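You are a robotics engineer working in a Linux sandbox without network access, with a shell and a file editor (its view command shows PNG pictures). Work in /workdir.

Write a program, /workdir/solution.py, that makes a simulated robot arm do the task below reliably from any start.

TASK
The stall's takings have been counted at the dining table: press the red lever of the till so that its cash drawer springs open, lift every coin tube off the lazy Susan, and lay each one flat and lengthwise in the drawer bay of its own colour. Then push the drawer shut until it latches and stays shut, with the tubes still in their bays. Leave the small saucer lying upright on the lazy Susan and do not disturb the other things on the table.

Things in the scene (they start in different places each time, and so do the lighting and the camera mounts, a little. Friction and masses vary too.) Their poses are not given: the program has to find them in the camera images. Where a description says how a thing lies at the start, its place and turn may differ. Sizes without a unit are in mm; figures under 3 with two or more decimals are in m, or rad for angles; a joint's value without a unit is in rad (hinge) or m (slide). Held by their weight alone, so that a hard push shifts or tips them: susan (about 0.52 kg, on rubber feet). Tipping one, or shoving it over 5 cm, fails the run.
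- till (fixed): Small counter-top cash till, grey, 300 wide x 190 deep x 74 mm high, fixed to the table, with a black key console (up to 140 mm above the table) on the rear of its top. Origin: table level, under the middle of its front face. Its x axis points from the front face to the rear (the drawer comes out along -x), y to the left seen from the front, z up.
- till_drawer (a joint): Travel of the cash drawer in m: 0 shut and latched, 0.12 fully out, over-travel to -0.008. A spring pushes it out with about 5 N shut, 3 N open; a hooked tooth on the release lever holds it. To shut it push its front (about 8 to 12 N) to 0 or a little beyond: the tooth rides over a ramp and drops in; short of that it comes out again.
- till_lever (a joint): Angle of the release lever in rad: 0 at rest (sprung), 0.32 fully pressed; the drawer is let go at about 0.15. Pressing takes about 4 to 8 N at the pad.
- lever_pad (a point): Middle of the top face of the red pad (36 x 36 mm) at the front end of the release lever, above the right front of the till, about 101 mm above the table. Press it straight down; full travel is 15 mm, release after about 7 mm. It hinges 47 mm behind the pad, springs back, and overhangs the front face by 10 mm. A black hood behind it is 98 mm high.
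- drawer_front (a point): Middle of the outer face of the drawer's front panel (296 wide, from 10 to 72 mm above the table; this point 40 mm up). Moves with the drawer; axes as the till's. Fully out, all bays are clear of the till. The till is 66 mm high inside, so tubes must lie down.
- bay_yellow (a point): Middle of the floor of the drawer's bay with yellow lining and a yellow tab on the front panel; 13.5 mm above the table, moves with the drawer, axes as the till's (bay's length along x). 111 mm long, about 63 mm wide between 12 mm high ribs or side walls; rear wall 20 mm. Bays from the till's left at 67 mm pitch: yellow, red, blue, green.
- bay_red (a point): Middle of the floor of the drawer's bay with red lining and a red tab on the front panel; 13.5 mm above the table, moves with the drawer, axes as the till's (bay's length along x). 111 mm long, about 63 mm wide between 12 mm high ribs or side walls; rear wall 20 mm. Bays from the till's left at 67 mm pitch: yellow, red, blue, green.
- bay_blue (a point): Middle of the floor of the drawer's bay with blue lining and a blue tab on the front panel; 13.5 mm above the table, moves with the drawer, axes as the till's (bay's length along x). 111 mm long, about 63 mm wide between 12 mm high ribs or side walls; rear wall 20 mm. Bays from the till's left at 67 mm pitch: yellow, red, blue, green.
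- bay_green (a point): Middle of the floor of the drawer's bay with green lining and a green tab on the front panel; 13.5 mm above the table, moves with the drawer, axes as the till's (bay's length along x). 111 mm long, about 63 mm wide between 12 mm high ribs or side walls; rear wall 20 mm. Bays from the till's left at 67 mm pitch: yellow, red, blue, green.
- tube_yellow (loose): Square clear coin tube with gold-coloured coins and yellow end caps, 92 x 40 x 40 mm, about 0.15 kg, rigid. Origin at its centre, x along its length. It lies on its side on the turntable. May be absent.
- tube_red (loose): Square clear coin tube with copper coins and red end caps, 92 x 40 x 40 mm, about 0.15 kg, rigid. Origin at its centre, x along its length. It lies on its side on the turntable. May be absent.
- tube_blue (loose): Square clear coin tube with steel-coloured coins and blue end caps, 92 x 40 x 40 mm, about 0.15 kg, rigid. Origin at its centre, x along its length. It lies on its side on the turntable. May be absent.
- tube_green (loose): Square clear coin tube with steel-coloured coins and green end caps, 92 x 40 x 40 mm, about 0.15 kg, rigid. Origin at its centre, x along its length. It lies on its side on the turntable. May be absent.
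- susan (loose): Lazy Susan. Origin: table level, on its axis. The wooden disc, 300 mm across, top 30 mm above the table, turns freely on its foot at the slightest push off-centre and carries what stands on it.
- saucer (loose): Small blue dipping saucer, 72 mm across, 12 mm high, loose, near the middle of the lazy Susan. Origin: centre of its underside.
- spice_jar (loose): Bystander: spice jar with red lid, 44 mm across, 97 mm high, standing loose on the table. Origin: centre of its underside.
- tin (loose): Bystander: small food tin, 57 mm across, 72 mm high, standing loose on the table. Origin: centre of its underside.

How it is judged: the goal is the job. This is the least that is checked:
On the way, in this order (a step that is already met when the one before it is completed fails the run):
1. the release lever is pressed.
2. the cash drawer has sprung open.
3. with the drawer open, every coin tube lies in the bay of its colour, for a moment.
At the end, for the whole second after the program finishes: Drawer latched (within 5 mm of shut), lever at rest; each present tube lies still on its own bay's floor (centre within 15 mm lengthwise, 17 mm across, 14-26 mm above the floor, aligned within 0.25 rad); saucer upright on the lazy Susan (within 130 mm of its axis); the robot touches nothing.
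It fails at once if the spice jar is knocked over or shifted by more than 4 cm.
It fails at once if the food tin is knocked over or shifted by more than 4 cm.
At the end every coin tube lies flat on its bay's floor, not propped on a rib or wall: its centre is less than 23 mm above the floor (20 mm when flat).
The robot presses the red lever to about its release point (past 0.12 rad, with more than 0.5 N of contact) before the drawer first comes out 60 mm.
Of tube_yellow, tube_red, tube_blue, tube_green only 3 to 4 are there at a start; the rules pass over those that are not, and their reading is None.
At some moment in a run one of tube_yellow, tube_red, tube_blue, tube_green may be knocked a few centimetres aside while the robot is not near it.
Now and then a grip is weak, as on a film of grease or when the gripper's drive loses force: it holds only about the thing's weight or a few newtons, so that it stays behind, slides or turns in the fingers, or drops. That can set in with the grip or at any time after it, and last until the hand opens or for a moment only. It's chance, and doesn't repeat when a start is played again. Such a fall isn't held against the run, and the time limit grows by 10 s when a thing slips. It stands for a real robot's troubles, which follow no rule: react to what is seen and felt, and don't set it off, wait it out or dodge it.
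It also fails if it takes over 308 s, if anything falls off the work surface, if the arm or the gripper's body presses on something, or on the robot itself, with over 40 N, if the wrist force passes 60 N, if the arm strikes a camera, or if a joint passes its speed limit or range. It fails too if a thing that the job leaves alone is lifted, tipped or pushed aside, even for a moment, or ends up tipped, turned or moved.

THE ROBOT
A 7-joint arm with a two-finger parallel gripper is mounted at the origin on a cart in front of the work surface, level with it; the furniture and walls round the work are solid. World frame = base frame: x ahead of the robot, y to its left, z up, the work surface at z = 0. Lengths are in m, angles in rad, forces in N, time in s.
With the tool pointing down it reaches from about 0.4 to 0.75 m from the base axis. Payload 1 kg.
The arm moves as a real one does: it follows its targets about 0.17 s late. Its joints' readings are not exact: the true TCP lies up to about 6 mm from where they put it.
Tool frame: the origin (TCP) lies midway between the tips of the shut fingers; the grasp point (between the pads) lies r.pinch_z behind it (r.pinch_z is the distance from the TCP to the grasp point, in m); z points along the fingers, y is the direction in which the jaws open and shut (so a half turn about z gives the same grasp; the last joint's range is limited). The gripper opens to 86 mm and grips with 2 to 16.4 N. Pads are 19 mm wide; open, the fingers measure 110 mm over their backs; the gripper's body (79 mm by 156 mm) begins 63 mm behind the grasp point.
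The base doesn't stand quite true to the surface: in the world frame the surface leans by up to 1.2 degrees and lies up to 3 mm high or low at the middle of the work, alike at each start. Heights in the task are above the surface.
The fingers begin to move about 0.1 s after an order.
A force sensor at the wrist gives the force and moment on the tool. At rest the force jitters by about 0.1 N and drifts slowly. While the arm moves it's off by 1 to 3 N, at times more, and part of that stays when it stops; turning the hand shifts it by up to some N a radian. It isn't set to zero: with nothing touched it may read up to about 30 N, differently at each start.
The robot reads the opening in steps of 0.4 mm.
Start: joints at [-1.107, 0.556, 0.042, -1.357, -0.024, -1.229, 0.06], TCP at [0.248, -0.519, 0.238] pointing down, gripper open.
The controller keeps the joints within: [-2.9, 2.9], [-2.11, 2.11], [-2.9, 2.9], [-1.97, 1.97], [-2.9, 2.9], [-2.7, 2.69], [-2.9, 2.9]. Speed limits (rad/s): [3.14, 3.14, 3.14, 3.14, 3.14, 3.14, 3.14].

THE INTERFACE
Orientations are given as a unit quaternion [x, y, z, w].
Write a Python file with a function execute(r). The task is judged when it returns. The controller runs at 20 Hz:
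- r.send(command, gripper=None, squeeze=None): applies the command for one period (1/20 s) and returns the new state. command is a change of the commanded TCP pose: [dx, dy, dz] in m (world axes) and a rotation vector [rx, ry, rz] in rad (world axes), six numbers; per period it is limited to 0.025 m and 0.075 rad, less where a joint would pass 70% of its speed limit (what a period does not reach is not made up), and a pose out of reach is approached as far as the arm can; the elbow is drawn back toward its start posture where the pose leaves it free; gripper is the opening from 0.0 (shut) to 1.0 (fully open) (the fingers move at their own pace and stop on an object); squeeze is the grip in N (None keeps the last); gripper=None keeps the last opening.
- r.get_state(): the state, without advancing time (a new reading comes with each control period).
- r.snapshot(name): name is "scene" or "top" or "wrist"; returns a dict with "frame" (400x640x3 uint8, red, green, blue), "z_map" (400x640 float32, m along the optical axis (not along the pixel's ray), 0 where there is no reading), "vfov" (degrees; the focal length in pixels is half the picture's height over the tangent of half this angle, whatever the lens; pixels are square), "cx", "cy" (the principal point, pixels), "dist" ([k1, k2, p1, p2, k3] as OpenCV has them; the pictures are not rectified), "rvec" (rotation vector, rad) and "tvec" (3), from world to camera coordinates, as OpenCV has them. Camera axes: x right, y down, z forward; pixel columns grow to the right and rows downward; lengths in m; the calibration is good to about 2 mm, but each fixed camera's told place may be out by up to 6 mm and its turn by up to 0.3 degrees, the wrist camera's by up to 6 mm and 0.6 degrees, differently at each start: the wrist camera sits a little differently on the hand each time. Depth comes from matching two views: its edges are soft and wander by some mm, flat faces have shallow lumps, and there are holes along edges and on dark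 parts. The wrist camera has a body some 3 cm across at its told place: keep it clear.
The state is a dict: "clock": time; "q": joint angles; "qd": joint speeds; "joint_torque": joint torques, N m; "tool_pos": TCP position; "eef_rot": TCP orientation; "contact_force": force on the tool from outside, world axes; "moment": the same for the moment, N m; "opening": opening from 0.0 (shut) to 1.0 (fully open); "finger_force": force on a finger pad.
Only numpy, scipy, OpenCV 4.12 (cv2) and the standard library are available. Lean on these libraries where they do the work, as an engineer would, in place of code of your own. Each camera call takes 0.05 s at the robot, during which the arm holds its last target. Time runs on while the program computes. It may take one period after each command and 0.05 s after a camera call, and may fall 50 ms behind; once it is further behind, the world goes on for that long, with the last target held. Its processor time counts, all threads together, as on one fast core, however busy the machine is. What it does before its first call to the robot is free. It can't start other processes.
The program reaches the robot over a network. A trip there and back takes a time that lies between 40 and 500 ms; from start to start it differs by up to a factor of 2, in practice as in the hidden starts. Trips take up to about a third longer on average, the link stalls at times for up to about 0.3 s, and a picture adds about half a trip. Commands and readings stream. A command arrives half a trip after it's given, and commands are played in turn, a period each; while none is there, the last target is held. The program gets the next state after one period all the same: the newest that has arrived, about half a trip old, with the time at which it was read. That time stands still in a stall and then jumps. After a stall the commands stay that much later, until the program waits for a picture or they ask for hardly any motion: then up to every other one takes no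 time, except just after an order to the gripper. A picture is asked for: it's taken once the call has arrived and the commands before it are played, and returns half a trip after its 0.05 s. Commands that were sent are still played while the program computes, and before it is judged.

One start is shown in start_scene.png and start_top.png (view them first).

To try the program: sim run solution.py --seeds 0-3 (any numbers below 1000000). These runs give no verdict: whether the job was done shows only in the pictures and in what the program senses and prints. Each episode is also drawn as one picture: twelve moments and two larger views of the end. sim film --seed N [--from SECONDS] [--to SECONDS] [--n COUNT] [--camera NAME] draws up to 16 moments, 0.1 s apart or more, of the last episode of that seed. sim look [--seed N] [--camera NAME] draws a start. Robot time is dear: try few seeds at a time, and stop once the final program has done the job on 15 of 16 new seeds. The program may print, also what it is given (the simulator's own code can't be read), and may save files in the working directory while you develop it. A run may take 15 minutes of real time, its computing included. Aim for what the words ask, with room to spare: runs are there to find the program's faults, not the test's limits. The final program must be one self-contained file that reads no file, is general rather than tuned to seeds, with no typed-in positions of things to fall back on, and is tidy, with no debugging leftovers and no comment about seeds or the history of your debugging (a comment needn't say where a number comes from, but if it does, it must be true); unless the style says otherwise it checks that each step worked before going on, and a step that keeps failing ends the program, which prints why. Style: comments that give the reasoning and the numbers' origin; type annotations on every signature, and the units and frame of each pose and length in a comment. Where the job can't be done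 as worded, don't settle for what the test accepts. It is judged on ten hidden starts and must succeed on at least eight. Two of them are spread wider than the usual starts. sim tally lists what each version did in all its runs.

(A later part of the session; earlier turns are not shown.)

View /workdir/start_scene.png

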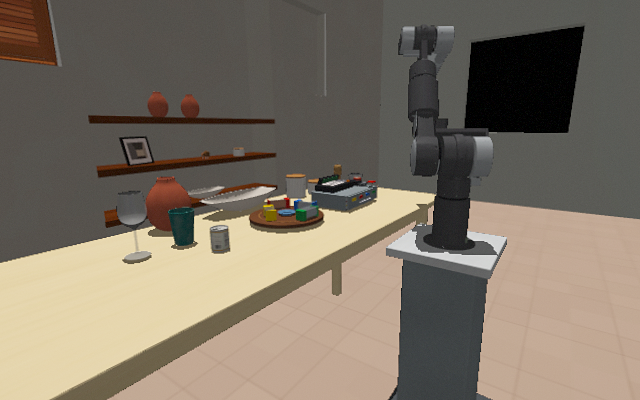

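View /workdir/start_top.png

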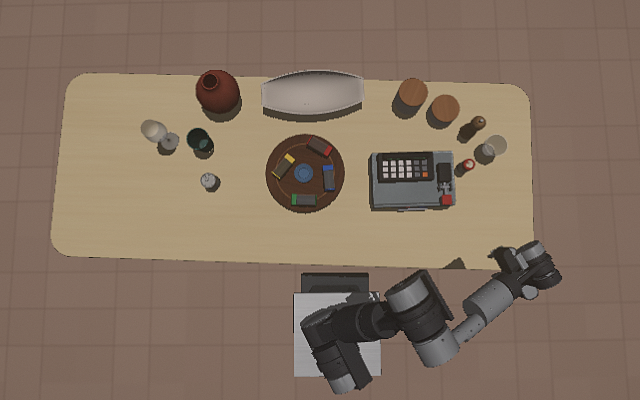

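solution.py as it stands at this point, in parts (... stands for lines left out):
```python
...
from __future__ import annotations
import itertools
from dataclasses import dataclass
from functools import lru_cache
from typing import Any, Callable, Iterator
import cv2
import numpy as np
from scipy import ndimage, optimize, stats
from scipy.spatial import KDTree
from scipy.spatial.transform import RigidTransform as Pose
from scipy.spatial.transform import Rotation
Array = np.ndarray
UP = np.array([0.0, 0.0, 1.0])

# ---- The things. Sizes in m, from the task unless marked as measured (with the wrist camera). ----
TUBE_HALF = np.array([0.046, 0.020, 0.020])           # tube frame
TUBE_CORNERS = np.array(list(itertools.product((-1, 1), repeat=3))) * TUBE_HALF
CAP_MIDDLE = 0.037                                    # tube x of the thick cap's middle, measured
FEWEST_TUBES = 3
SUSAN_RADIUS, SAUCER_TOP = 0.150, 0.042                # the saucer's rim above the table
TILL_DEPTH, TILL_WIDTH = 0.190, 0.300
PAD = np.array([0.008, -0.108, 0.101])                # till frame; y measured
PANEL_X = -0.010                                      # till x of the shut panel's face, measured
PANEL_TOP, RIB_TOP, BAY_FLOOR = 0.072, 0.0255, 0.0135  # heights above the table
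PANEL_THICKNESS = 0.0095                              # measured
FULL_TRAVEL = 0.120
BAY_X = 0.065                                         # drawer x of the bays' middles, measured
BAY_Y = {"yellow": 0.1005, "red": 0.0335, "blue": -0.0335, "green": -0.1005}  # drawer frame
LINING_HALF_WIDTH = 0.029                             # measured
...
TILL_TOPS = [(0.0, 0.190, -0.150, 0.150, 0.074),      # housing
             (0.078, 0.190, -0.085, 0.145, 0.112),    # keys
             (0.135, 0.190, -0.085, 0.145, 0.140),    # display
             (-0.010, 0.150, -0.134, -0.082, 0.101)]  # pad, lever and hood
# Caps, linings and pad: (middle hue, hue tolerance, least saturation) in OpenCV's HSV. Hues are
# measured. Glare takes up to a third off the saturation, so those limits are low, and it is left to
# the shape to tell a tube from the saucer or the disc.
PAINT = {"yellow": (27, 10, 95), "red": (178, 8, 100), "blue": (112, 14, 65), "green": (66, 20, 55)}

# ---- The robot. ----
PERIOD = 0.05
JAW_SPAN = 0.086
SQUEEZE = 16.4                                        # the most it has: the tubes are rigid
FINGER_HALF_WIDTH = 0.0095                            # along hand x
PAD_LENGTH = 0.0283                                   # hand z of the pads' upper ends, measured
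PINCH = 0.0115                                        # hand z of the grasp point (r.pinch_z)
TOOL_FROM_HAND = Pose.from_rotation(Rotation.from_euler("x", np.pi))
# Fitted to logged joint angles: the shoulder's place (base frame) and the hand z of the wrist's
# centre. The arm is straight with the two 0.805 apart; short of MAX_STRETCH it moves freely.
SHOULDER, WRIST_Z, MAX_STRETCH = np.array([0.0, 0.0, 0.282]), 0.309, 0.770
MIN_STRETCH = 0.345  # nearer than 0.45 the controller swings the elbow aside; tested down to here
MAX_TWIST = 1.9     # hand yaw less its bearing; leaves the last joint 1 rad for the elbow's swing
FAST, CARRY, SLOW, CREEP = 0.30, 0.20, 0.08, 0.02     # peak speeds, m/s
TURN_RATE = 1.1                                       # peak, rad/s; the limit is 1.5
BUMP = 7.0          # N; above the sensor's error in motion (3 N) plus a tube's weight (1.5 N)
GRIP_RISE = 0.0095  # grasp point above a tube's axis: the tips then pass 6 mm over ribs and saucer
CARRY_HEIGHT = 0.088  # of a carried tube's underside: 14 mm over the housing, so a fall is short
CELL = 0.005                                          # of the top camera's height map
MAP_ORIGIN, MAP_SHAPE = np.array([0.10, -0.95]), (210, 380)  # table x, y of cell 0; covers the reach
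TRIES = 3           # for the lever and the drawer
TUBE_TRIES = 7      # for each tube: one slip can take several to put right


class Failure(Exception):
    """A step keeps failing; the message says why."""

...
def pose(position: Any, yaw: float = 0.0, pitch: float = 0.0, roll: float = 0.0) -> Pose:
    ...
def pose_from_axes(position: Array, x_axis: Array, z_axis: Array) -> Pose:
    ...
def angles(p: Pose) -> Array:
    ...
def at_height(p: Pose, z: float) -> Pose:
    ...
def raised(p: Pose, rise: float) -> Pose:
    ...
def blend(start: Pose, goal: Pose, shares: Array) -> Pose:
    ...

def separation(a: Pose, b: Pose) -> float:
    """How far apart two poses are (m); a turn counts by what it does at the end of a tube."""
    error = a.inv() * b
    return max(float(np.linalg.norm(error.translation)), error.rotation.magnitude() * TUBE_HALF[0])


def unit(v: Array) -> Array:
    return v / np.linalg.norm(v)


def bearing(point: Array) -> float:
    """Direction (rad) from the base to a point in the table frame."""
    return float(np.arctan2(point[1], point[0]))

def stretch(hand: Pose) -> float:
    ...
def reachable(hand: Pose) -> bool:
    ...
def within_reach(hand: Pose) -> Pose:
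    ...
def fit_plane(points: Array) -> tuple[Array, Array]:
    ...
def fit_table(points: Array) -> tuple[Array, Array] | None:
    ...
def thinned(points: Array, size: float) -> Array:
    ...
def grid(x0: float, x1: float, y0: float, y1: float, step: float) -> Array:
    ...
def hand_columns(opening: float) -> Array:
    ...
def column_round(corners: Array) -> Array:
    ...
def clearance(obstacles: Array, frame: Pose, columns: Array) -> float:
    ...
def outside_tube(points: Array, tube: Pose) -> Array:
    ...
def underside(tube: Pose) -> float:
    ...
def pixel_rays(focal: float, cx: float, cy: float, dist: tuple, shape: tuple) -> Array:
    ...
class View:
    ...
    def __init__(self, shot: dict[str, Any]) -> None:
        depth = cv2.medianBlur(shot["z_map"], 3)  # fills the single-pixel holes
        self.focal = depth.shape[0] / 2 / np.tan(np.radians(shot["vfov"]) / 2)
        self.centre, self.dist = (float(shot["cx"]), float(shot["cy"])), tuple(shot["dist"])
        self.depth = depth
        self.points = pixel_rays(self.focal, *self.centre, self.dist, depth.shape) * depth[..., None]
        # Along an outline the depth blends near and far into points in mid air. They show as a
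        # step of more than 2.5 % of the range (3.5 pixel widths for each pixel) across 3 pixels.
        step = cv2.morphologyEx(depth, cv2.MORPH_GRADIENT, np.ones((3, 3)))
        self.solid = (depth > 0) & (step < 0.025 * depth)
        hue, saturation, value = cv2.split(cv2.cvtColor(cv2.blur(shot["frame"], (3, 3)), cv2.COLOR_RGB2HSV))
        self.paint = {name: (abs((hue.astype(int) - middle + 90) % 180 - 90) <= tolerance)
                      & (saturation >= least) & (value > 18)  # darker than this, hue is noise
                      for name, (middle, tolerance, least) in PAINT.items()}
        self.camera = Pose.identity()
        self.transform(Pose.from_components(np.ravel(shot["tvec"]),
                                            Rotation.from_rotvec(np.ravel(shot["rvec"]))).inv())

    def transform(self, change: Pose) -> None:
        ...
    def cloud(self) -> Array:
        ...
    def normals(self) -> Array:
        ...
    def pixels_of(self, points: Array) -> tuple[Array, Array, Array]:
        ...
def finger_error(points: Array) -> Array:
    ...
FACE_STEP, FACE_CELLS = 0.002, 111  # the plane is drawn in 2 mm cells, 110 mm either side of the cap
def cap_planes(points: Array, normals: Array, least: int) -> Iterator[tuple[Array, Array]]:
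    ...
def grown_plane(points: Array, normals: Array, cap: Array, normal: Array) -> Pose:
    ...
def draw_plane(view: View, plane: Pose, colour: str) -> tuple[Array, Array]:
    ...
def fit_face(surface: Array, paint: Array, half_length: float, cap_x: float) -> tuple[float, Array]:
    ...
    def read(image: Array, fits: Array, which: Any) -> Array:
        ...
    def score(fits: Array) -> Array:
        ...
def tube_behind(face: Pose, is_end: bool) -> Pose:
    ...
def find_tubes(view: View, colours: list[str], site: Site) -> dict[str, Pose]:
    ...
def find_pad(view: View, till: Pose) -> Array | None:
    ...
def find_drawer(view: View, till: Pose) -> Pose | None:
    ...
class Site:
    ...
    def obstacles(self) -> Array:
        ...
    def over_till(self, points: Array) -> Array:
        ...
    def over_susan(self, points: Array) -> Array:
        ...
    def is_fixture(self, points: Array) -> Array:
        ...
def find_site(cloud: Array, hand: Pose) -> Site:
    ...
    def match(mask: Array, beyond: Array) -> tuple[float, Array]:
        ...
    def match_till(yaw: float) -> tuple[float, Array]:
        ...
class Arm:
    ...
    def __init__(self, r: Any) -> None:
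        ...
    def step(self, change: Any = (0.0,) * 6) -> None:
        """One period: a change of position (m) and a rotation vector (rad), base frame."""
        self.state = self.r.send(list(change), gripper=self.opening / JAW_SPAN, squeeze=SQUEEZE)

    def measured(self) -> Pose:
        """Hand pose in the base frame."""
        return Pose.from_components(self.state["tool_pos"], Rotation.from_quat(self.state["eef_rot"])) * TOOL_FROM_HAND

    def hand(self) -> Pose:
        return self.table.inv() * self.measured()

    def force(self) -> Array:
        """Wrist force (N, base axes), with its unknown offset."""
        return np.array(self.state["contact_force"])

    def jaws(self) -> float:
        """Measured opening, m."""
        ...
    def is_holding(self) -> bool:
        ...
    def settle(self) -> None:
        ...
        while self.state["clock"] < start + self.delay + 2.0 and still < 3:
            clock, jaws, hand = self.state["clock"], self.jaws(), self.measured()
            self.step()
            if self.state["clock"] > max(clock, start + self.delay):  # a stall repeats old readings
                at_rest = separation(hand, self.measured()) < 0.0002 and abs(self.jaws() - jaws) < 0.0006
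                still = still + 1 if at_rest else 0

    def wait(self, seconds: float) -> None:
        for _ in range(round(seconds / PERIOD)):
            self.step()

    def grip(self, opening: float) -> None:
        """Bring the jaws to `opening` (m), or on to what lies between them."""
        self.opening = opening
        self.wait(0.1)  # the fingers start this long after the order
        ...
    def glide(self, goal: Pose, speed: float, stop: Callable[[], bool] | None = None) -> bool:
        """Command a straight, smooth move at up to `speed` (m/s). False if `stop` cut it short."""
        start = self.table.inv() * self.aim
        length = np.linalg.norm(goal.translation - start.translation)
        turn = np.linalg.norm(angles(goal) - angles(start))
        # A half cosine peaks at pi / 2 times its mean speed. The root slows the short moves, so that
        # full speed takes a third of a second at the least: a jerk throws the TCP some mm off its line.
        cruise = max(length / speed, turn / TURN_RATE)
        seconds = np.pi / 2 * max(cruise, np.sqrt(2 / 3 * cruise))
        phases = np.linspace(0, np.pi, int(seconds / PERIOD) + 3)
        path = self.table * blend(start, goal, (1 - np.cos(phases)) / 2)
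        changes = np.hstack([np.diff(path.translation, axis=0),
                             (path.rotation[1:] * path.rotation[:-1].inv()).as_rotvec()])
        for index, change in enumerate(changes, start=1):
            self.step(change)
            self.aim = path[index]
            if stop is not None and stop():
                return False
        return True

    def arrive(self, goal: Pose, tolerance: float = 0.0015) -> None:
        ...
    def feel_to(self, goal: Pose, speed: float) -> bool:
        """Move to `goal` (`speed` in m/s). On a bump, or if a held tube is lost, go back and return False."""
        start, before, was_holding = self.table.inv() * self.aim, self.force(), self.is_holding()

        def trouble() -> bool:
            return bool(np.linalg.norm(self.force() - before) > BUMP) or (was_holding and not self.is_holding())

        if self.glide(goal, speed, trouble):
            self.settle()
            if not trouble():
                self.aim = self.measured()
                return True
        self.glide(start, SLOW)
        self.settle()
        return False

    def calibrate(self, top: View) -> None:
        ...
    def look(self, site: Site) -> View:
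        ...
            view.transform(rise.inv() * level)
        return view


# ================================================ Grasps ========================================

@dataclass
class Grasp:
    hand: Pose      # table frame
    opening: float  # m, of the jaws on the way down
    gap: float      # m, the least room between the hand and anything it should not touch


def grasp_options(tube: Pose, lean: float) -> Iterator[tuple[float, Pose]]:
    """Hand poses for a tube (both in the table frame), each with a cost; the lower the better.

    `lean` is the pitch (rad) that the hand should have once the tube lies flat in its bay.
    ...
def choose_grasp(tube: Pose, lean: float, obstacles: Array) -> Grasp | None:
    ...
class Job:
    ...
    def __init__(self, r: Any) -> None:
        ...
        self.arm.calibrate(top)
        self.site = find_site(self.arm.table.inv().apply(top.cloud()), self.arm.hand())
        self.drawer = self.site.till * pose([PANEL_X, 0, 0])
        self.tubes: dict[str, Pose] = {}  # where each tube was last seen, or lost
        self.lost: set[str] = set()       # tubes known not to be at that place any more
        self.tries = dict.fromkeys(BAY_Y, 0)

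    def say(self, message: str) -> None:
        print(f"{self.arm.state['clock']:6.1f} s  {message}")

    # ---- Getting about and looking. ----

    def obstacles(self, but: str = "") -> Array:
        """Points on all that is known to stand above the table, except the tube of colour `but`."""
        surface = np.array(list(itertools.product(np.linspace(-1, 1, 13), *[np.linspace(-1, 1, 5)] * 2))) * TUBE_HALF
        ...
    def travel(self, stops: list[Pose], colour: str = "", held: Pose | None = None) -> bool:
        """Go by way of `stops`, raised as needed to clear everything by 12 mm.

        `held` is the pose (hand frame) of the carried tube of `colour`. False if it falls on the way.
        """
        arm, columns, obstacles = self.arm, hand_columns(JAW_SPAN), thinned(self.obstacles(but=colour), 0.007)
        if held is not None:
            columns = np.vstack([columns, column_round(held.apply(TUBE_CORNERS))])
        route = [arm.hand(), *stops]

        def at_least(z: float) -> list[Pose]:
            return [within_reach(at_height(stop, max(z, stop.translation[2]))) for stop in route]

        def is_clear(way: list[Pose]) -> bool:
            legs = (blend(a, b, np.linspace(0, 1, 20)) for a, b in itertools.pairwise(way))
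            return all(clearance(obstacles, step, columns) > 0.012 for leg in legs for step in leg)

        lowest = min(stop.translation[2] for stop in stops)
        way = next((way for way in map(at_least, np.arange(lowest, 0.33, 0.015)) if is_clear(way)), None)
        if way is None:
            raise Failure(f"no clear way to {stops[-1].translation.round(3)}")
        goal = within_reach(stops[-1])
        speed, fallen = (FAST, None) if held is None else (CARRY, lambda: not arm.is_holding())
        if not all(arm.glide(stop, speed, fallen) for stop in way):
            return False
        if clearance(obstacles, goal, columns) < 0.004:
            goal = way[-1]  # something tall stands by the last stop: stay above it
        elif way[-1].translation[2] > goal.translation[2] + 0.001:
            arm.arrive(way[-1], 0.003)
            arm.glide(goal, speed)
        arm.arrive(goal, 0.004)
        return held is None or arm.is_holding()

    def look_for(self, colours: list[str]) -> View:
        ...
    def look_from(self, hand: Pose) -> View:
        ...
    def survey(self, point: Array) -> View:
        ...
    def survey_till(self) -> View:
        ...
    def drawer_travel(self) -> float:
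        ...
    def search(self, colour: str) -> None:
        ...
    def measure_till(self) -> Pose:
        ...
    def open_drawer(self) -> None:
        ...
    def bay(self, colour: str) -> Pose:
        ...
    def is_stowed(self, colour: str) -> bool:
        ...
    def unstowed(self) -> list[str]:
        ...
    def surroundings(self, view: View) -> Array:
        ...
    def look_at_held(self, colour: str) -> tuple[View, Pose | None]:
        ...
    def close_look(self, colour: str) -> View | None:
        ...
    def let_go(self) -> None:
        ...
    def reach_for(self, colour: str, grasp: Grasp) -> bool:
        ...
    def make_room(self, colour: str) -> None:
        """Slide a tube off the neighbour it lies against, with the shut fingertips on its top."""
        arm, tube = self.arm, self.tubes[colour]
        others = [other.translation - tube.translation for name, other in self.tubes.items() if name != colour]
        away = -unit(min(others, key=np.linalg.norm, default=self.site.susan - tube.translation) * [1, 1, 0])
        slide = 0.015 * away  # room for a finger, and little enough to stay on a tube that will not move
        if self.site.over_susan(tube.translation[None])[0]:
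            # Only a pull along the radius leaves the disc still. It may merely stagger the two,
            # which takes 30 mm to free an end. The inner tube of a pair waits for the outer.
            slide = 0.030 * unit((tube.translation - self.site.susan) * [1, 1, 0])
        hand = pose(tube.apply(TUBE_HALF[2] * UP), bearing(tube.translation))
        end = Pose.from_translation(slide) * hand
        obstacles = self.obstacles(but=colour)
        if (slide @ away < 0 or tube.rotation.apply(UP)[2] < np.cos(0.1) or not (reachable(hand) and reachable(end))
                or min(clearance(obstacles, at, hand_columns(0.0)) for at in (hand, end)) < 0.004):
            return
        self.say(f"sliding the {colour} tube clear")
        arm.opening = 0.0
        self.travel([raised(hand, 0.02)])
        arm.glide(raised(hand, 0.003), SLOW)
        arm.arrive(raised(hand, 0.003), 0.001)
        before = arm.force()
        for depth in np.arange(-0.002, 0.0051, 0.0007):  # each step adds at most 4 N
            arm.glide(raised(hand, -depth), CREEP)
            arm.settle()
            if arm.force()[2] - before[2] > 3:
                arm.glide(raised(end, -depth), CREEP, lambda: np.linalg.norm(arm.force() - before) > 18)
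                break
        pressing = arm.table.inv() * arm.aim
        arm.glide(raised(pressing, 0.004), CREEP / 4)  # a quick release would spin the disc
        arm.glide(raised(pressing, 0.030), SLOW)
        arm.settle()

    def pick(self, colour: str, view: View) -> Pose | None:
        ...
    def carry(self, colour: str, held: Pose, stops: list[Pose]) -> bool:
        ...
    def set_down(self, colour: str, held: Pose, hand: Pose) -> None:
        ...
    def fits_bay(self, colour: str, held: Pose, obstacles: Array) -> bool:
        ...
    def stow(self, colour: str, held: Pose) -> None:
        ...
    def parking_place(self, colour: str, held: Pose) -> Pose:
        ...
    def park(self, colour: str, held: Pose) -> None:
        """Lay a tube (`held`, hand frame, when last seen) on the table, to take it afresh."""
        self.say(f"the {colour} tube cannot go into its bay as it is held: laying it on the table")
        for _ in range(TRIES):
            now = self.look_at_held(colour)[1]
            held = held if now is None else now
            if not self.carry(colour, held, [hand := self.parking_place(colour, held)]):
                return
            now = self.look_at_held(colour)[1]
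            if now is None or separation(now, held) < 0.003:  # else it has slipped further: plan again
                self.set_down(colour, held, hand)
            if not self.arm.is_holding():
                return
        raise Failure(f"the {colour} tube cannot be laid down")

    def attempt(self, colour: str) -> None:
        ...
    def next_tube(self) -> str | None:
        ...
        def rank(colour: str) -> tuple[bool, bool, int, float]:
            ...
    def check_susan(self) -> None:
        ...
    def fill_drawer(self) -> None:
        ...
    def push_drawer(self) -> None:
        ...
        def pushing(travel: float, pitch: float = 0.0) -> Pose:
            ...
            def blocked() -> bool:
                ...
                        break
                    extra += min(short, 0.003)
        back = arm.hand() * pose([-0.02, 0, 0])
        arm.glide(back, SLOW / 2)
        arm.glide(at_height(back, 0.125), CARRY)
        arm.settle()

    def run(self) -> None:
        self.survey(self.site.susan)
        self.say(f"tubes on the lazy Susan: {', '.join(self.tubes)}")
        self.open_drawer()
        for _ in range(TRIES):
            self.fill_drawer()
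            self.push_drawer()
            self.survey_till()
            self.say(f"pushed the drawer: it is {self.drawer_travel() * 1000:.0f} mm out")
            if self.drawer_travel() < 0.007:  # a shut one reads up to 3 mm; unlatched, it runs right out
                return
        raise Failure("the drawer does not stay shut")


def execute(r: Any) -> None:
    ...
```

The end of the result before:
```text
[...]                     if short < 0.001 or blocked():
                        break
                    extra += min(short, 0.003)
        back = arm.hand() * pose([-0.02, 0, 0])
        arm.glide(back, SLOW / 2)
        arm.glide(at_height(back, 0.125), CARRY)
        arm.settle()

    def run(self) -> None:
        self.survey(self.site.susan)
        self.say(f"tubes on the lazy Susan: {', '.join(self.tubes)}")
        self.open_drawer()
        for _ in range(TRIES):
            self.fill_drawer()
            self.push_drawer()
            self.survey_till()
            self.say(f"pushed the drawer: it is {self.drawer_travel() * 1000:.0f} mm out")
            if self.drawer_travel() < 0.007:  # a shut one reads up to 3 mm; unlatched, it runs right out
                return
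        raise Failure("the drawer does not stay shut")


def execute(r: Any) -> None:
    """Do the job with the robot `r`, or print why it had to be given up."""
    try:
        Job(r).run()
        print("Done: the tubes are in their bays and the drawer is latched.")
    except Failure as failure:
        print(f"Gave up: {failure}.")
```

```bash
cd /workdir; cat > ck.py <<'E'
import numpy as np,ld
from solution import *
from scipy.optimize import minimize
np.set_printoptions(precision=3,suppress=True,linewidth=200)
class Fake:
    def snapshot(s,n): return s.d
    def get_state(s): return s.d['state']
log,sn=ld.load('ex1');w=[d for d in sn if d['name']=='wrist']
a=Arm.__new__(Arm);a.r=Fake();a.r.d=w[1];a.state=w[1]['state'];top=View(sn[0]);a.calibrate(top);a.state=sn[0]['state'];site=find_site(a.table.inv().apply(top.cloud()),a.hand())
a.r.d=w[5];v=a.look(site);till=pose(find_pad(v,site.till)*[1,1,0],-.179)*pose(-PAD*[1,1,0])
for d in w[3:6]:
    a.r.d=d;P=till.inv().apply(a.look(site).cloud());P=P[(abs(P-[.09,0,.1])<[.13,.17,.045]).all(1)]
    for nm,m in(('disp',P[:,2]>.114),('keys',(P[:,2]>.102)&(P[:,0]>.04)),('lever',(P[:,2]>.079)&(P[:,1]<-.079)&(P[:,1]>-.15))):
        if m.sum()>50: print(nm,np.percentile(P[m],[.2,99.8],axis=0).T.ravel())
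R=Rotation
def fk(q):
    off=[[0,0,.2822],[0,.0942,0],[0,0,.4532],[0,-.0726,0],[0,0,.3518],[0,-.0459,0],[0,0,.3092]];sg=[1,1,1,-1,1,-1,1];M=R.identity();p=np.zeros(3)
    for i in range(7):
        M=M*R.from_rotvec(sg[i]*q[i]*np.array([0,0,1.] if i%2==0 else [0,1.,0]));p=p+M.apply(off[i])
    return p,M
print(fk(log[5][1]['q'])[0],log[5][1]['tool_pos'])
lim=[(-2.9,2.9),(-2.11,2.11),(-2.9,2.9),(-1.97,1.97),(-2.9,2.9),(-2.7,2.69),(-2.9,2.9)]
r=minimize(lambda q:np.hypot(*fk(q)[0][:2]),[.37,1.12,-1.08,-1.97,1.28,-.98,-1.39],bounds=lim,constraints={'type':'eq','fun':lambda q:[fk(q)[0][2]-.03,*fk(q)[1].apply([0,0,1])[:2]]});print(r.fun,r.x)
E
python3 ck.py
```

```text
disp [ 0.155  0.178 -0.051  0.109  0.114  0.135]
keys [ 0.083  0.182 -0.065  0.126  0.102  0.134]
lever [-0.007  0.14  -0.13  -0.086  0.084  0.102]
disp [ 0.156  0.178 -0.051  0.067  0.114  0.135]
keys [ 0.083  0.182 -0.065  0.093  0.102  0.134]
lever [-0.008  0.142 -0.13  -0.087  0.084  0.102]
disp [ 0.154  0.174 -0.049  0.02   0.123  0.135]
keys [ 0.082  0.179 -0.065  0.041  0.102  0.134]
lever [-0.008  0.139 -0.13  -0.085  0.084  0.102]
[ 0.248 -0.513  0.238] [ 0.248 -0.513  0.238]
0.34788330754424196 [ 0.369  1.446 -1.404 -1.97   1.519 -1.369 -1.39 ]
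```

```bash
cd /workdir; python3 - <<'E'
exec(open('ed.py').read())
rep("MIN_STRETCH = 0.345  # nearer than 0.45 the controller swings the elbow aside; tested down to here\n",
    "MIN_STRETCH = 0.360  # under 0.45 the controller swings the elbow aside, which gets it down to 0.353\n")
rep("SUSAN_RADIUS, SAUCER_TOP = 0.150, 0.042                # the saucer's rim above the table\n","SUSAN_RADIUS = 0.150\nSAUCER_TOP = 0.042                                    # height above the table\n")
rep('''MAX_TWIST = 1.9     # hand''','''MAX_TWIST = 1.9     # rad, hand''')
rep("# peak, rad/s; the limit is 1.5","# peak, rad/s; the controller allows 1.5")
rep("GRIP_RISE = 0.0095  # grasp","GRIP_RISE = 0.0095  # m, grasp")
rep("CARRY_HEIGHT = 0.088  # of a","CARRY_HEIGHT = 0.088  # m, of a")
rep("CELL = 0.005                                          # of the top camera's height map\nMAP_ORIGIN, MAP_SHAPE = np.array([0.10, -0.95]), (210, 380)  # table x, y of cell 0; covers the reach\n",
    "\n# ---- The program. ----\n# The top camera's height map covers the arm's reach: cell size and table x, y of cell 0 (m), cells.\nCELL, MAP_ORIGIN, MAP_SHAPE = 0.005, np.array([0.10, -0.95]), (210, 380)\n")
rep("# ---- The robot. ----\nPERIOD = 0.05\n","# ---- The robot. Lengths in m. ----\nPERIOD = 0.05                                         # s\n")
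rep("# the most it has: the tubes are rigid","# N, the most it has: the tubes are rigid")
rep('''def unit(v: Array) -> Array:
''','''def unit(v: Array) -> Array:
    """The direction of a vector."""
''')
rep('''    def hand(self) -> Pose:
''','''    def hand(self) -> Pose:
        """Hand pose in the table frame."""
''')
rep('''    def wait(self, seconds: float) -> None:
''','''    def wait(self, seconds: float) -> None:
        """Hold the last target."""
''')
rep('''    def say(self, message: str) -> None:
''','''    def say(self, message: str) -> None:
        """Print a line of progress, with the robot's time."""
''')
rep('''    def run(self) -> None:
''','''    def run(self) -> None:
        """The whole job. Raises Failure if a step keeps failing."""
''')
rep('''class Grasp:
''','''class Grasp:
    """A way of taking a tube."""

''')
rep("""        # step of more than 2.5 % of the range (3.5 pixel widths for each pixel) across 3 pixels.
""","""        # step of more than 2.5 % of the range within 3 pixels, which only a grazing surface matches.
""")
rep('''        """Go by way of `stops`, raised as needed to clear everything by 12 mm.
''','''        """Go by way of the hand poses `stops`, raised as needed to clear everything by 12 mm.
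''')
rep('''        pressing = arm.table.inv() * arm.aim
''','''        pressing = arm.commanded()
''')
s=s.replace("self.table.inv() * self.aim","self.commanded()")
rep('''    def force(self)''','''    def commanded(self) -> Pose:
        """Commanded hand pose in the table frame; in contact it lies beyond the measured one."""
        return self.table.inv() * self.aim

    def force(self)''')
rep('''            if not self.carry(colour, held, [hand := self.parking_place(colour, held)]):
''','''            hand = self.parking_place(colour, held)
            if not self.carry(colour, held, [hand]):
''')
save()
inj='''
    cg0=choose_grasp
    globals()['choose_grasp']=lambda t,l,o: cg0(t,.12,o)
'''
open('/workdir/devi.py','w').write(open('/workdir/solution.py').read()+open('/workdir/harness.txt').read().replace('    #INJECT\n',inj))
E
sim run devi.py --seeds 2
```

```text
seed 2: ran (173.16 s, 4.78 s of it while the program computed)
  peaks (forces smoothed over 0.04 s; joint_speed as a share of its limit): {'wrist_N': 12.08, 'joint_speed': 0.55}
  printed:
    cam [ 4.2  1.2 -0.1] delay 0.37 till [0.441 0.178 0.   ] -0.14 susan [ 0.45 -0.25  0.  ]
       6.3 s  tubes on the lazy Susan: yellow, blue, green, red
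      19.2 s  pressed the lever: the drawer is 120 mm out
        grasp [ 0.387 -0.32   0.05 ] [-1.31 -0.01 -0.  ] hand [-1.31  0.11 -0.  ] shift 0 open 60 gap 10.0 stretch 0.537
        held [-0.2 -0.2  2.8] -0.124 40.1 16.4
        held [-0.1 -0.2  2.8] -0.127 40.1 16.4
      54.0 s  the yellow tube is in its bay
        grasp [ 0.53  -0.204  0.05 ] [ 2.64 -0.01  0.  ] hand [-0.51  0.13 -0.  ] shift 0 open 60 gap 10.0 stretch 0.61
        held [ 0.3 -0.3  2.1] -0.123 40.1 16.4
        held [ 0.3 -0.3  2.2] -0.125 40.1 16.4
      86.8 s  the red tube is in its bay
        grasp [ 0.508 -0.317  0.05 ] [ 0.5  -0.01 -0.  ] hand [ 0.5   0.11 -0.  ] shift 0 open 60 gap 10.0 stretch 0.62
        held [ 1.  -0.4  2.1] -0.121 40.1 16.4
        held [ 1.1 -0.2  2.2] -0.117 40.1 16.4
     116.6 s  the blue tube is in its bay
        grasp [ 0.364 -0.157  0.05 ] [-2.08 -0.01  0.  ] hand [ 1.07  0.13 -0.  ] shift 0 open 60 gap 10.0 stretch 0.409
        held [-0.1 -0.3  2.1] -0.124 40.1 16.4
        held [-0.1 -0.4  2.2] -0.113 40.1 16.4
     146.4 s  the green tube is not yet in its bay
     149.4 s  the green tube is in its bay
        in bay yellow [ 0.7 -2.3 -0.4] 0.003 [-0.001  0.002]
        in bay blue [-0.6  0.9 -0.4] -0.005 [-0. -0.]
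        in bay green [-0.7  2.  -0.4] -0.011 [-0.     0.001]
        in bay red [-1.  -0.5 -0.4] -0.008 [ 0.001 -0.   ]
     171.6 s  pushed the drawer: it is 2 mm out
    Done: the tubes are in their bays and the drawer is latched.
    log 6327c
seed 2 drawn, picture: /workdir/pics/film_32_2.png
1 run
```

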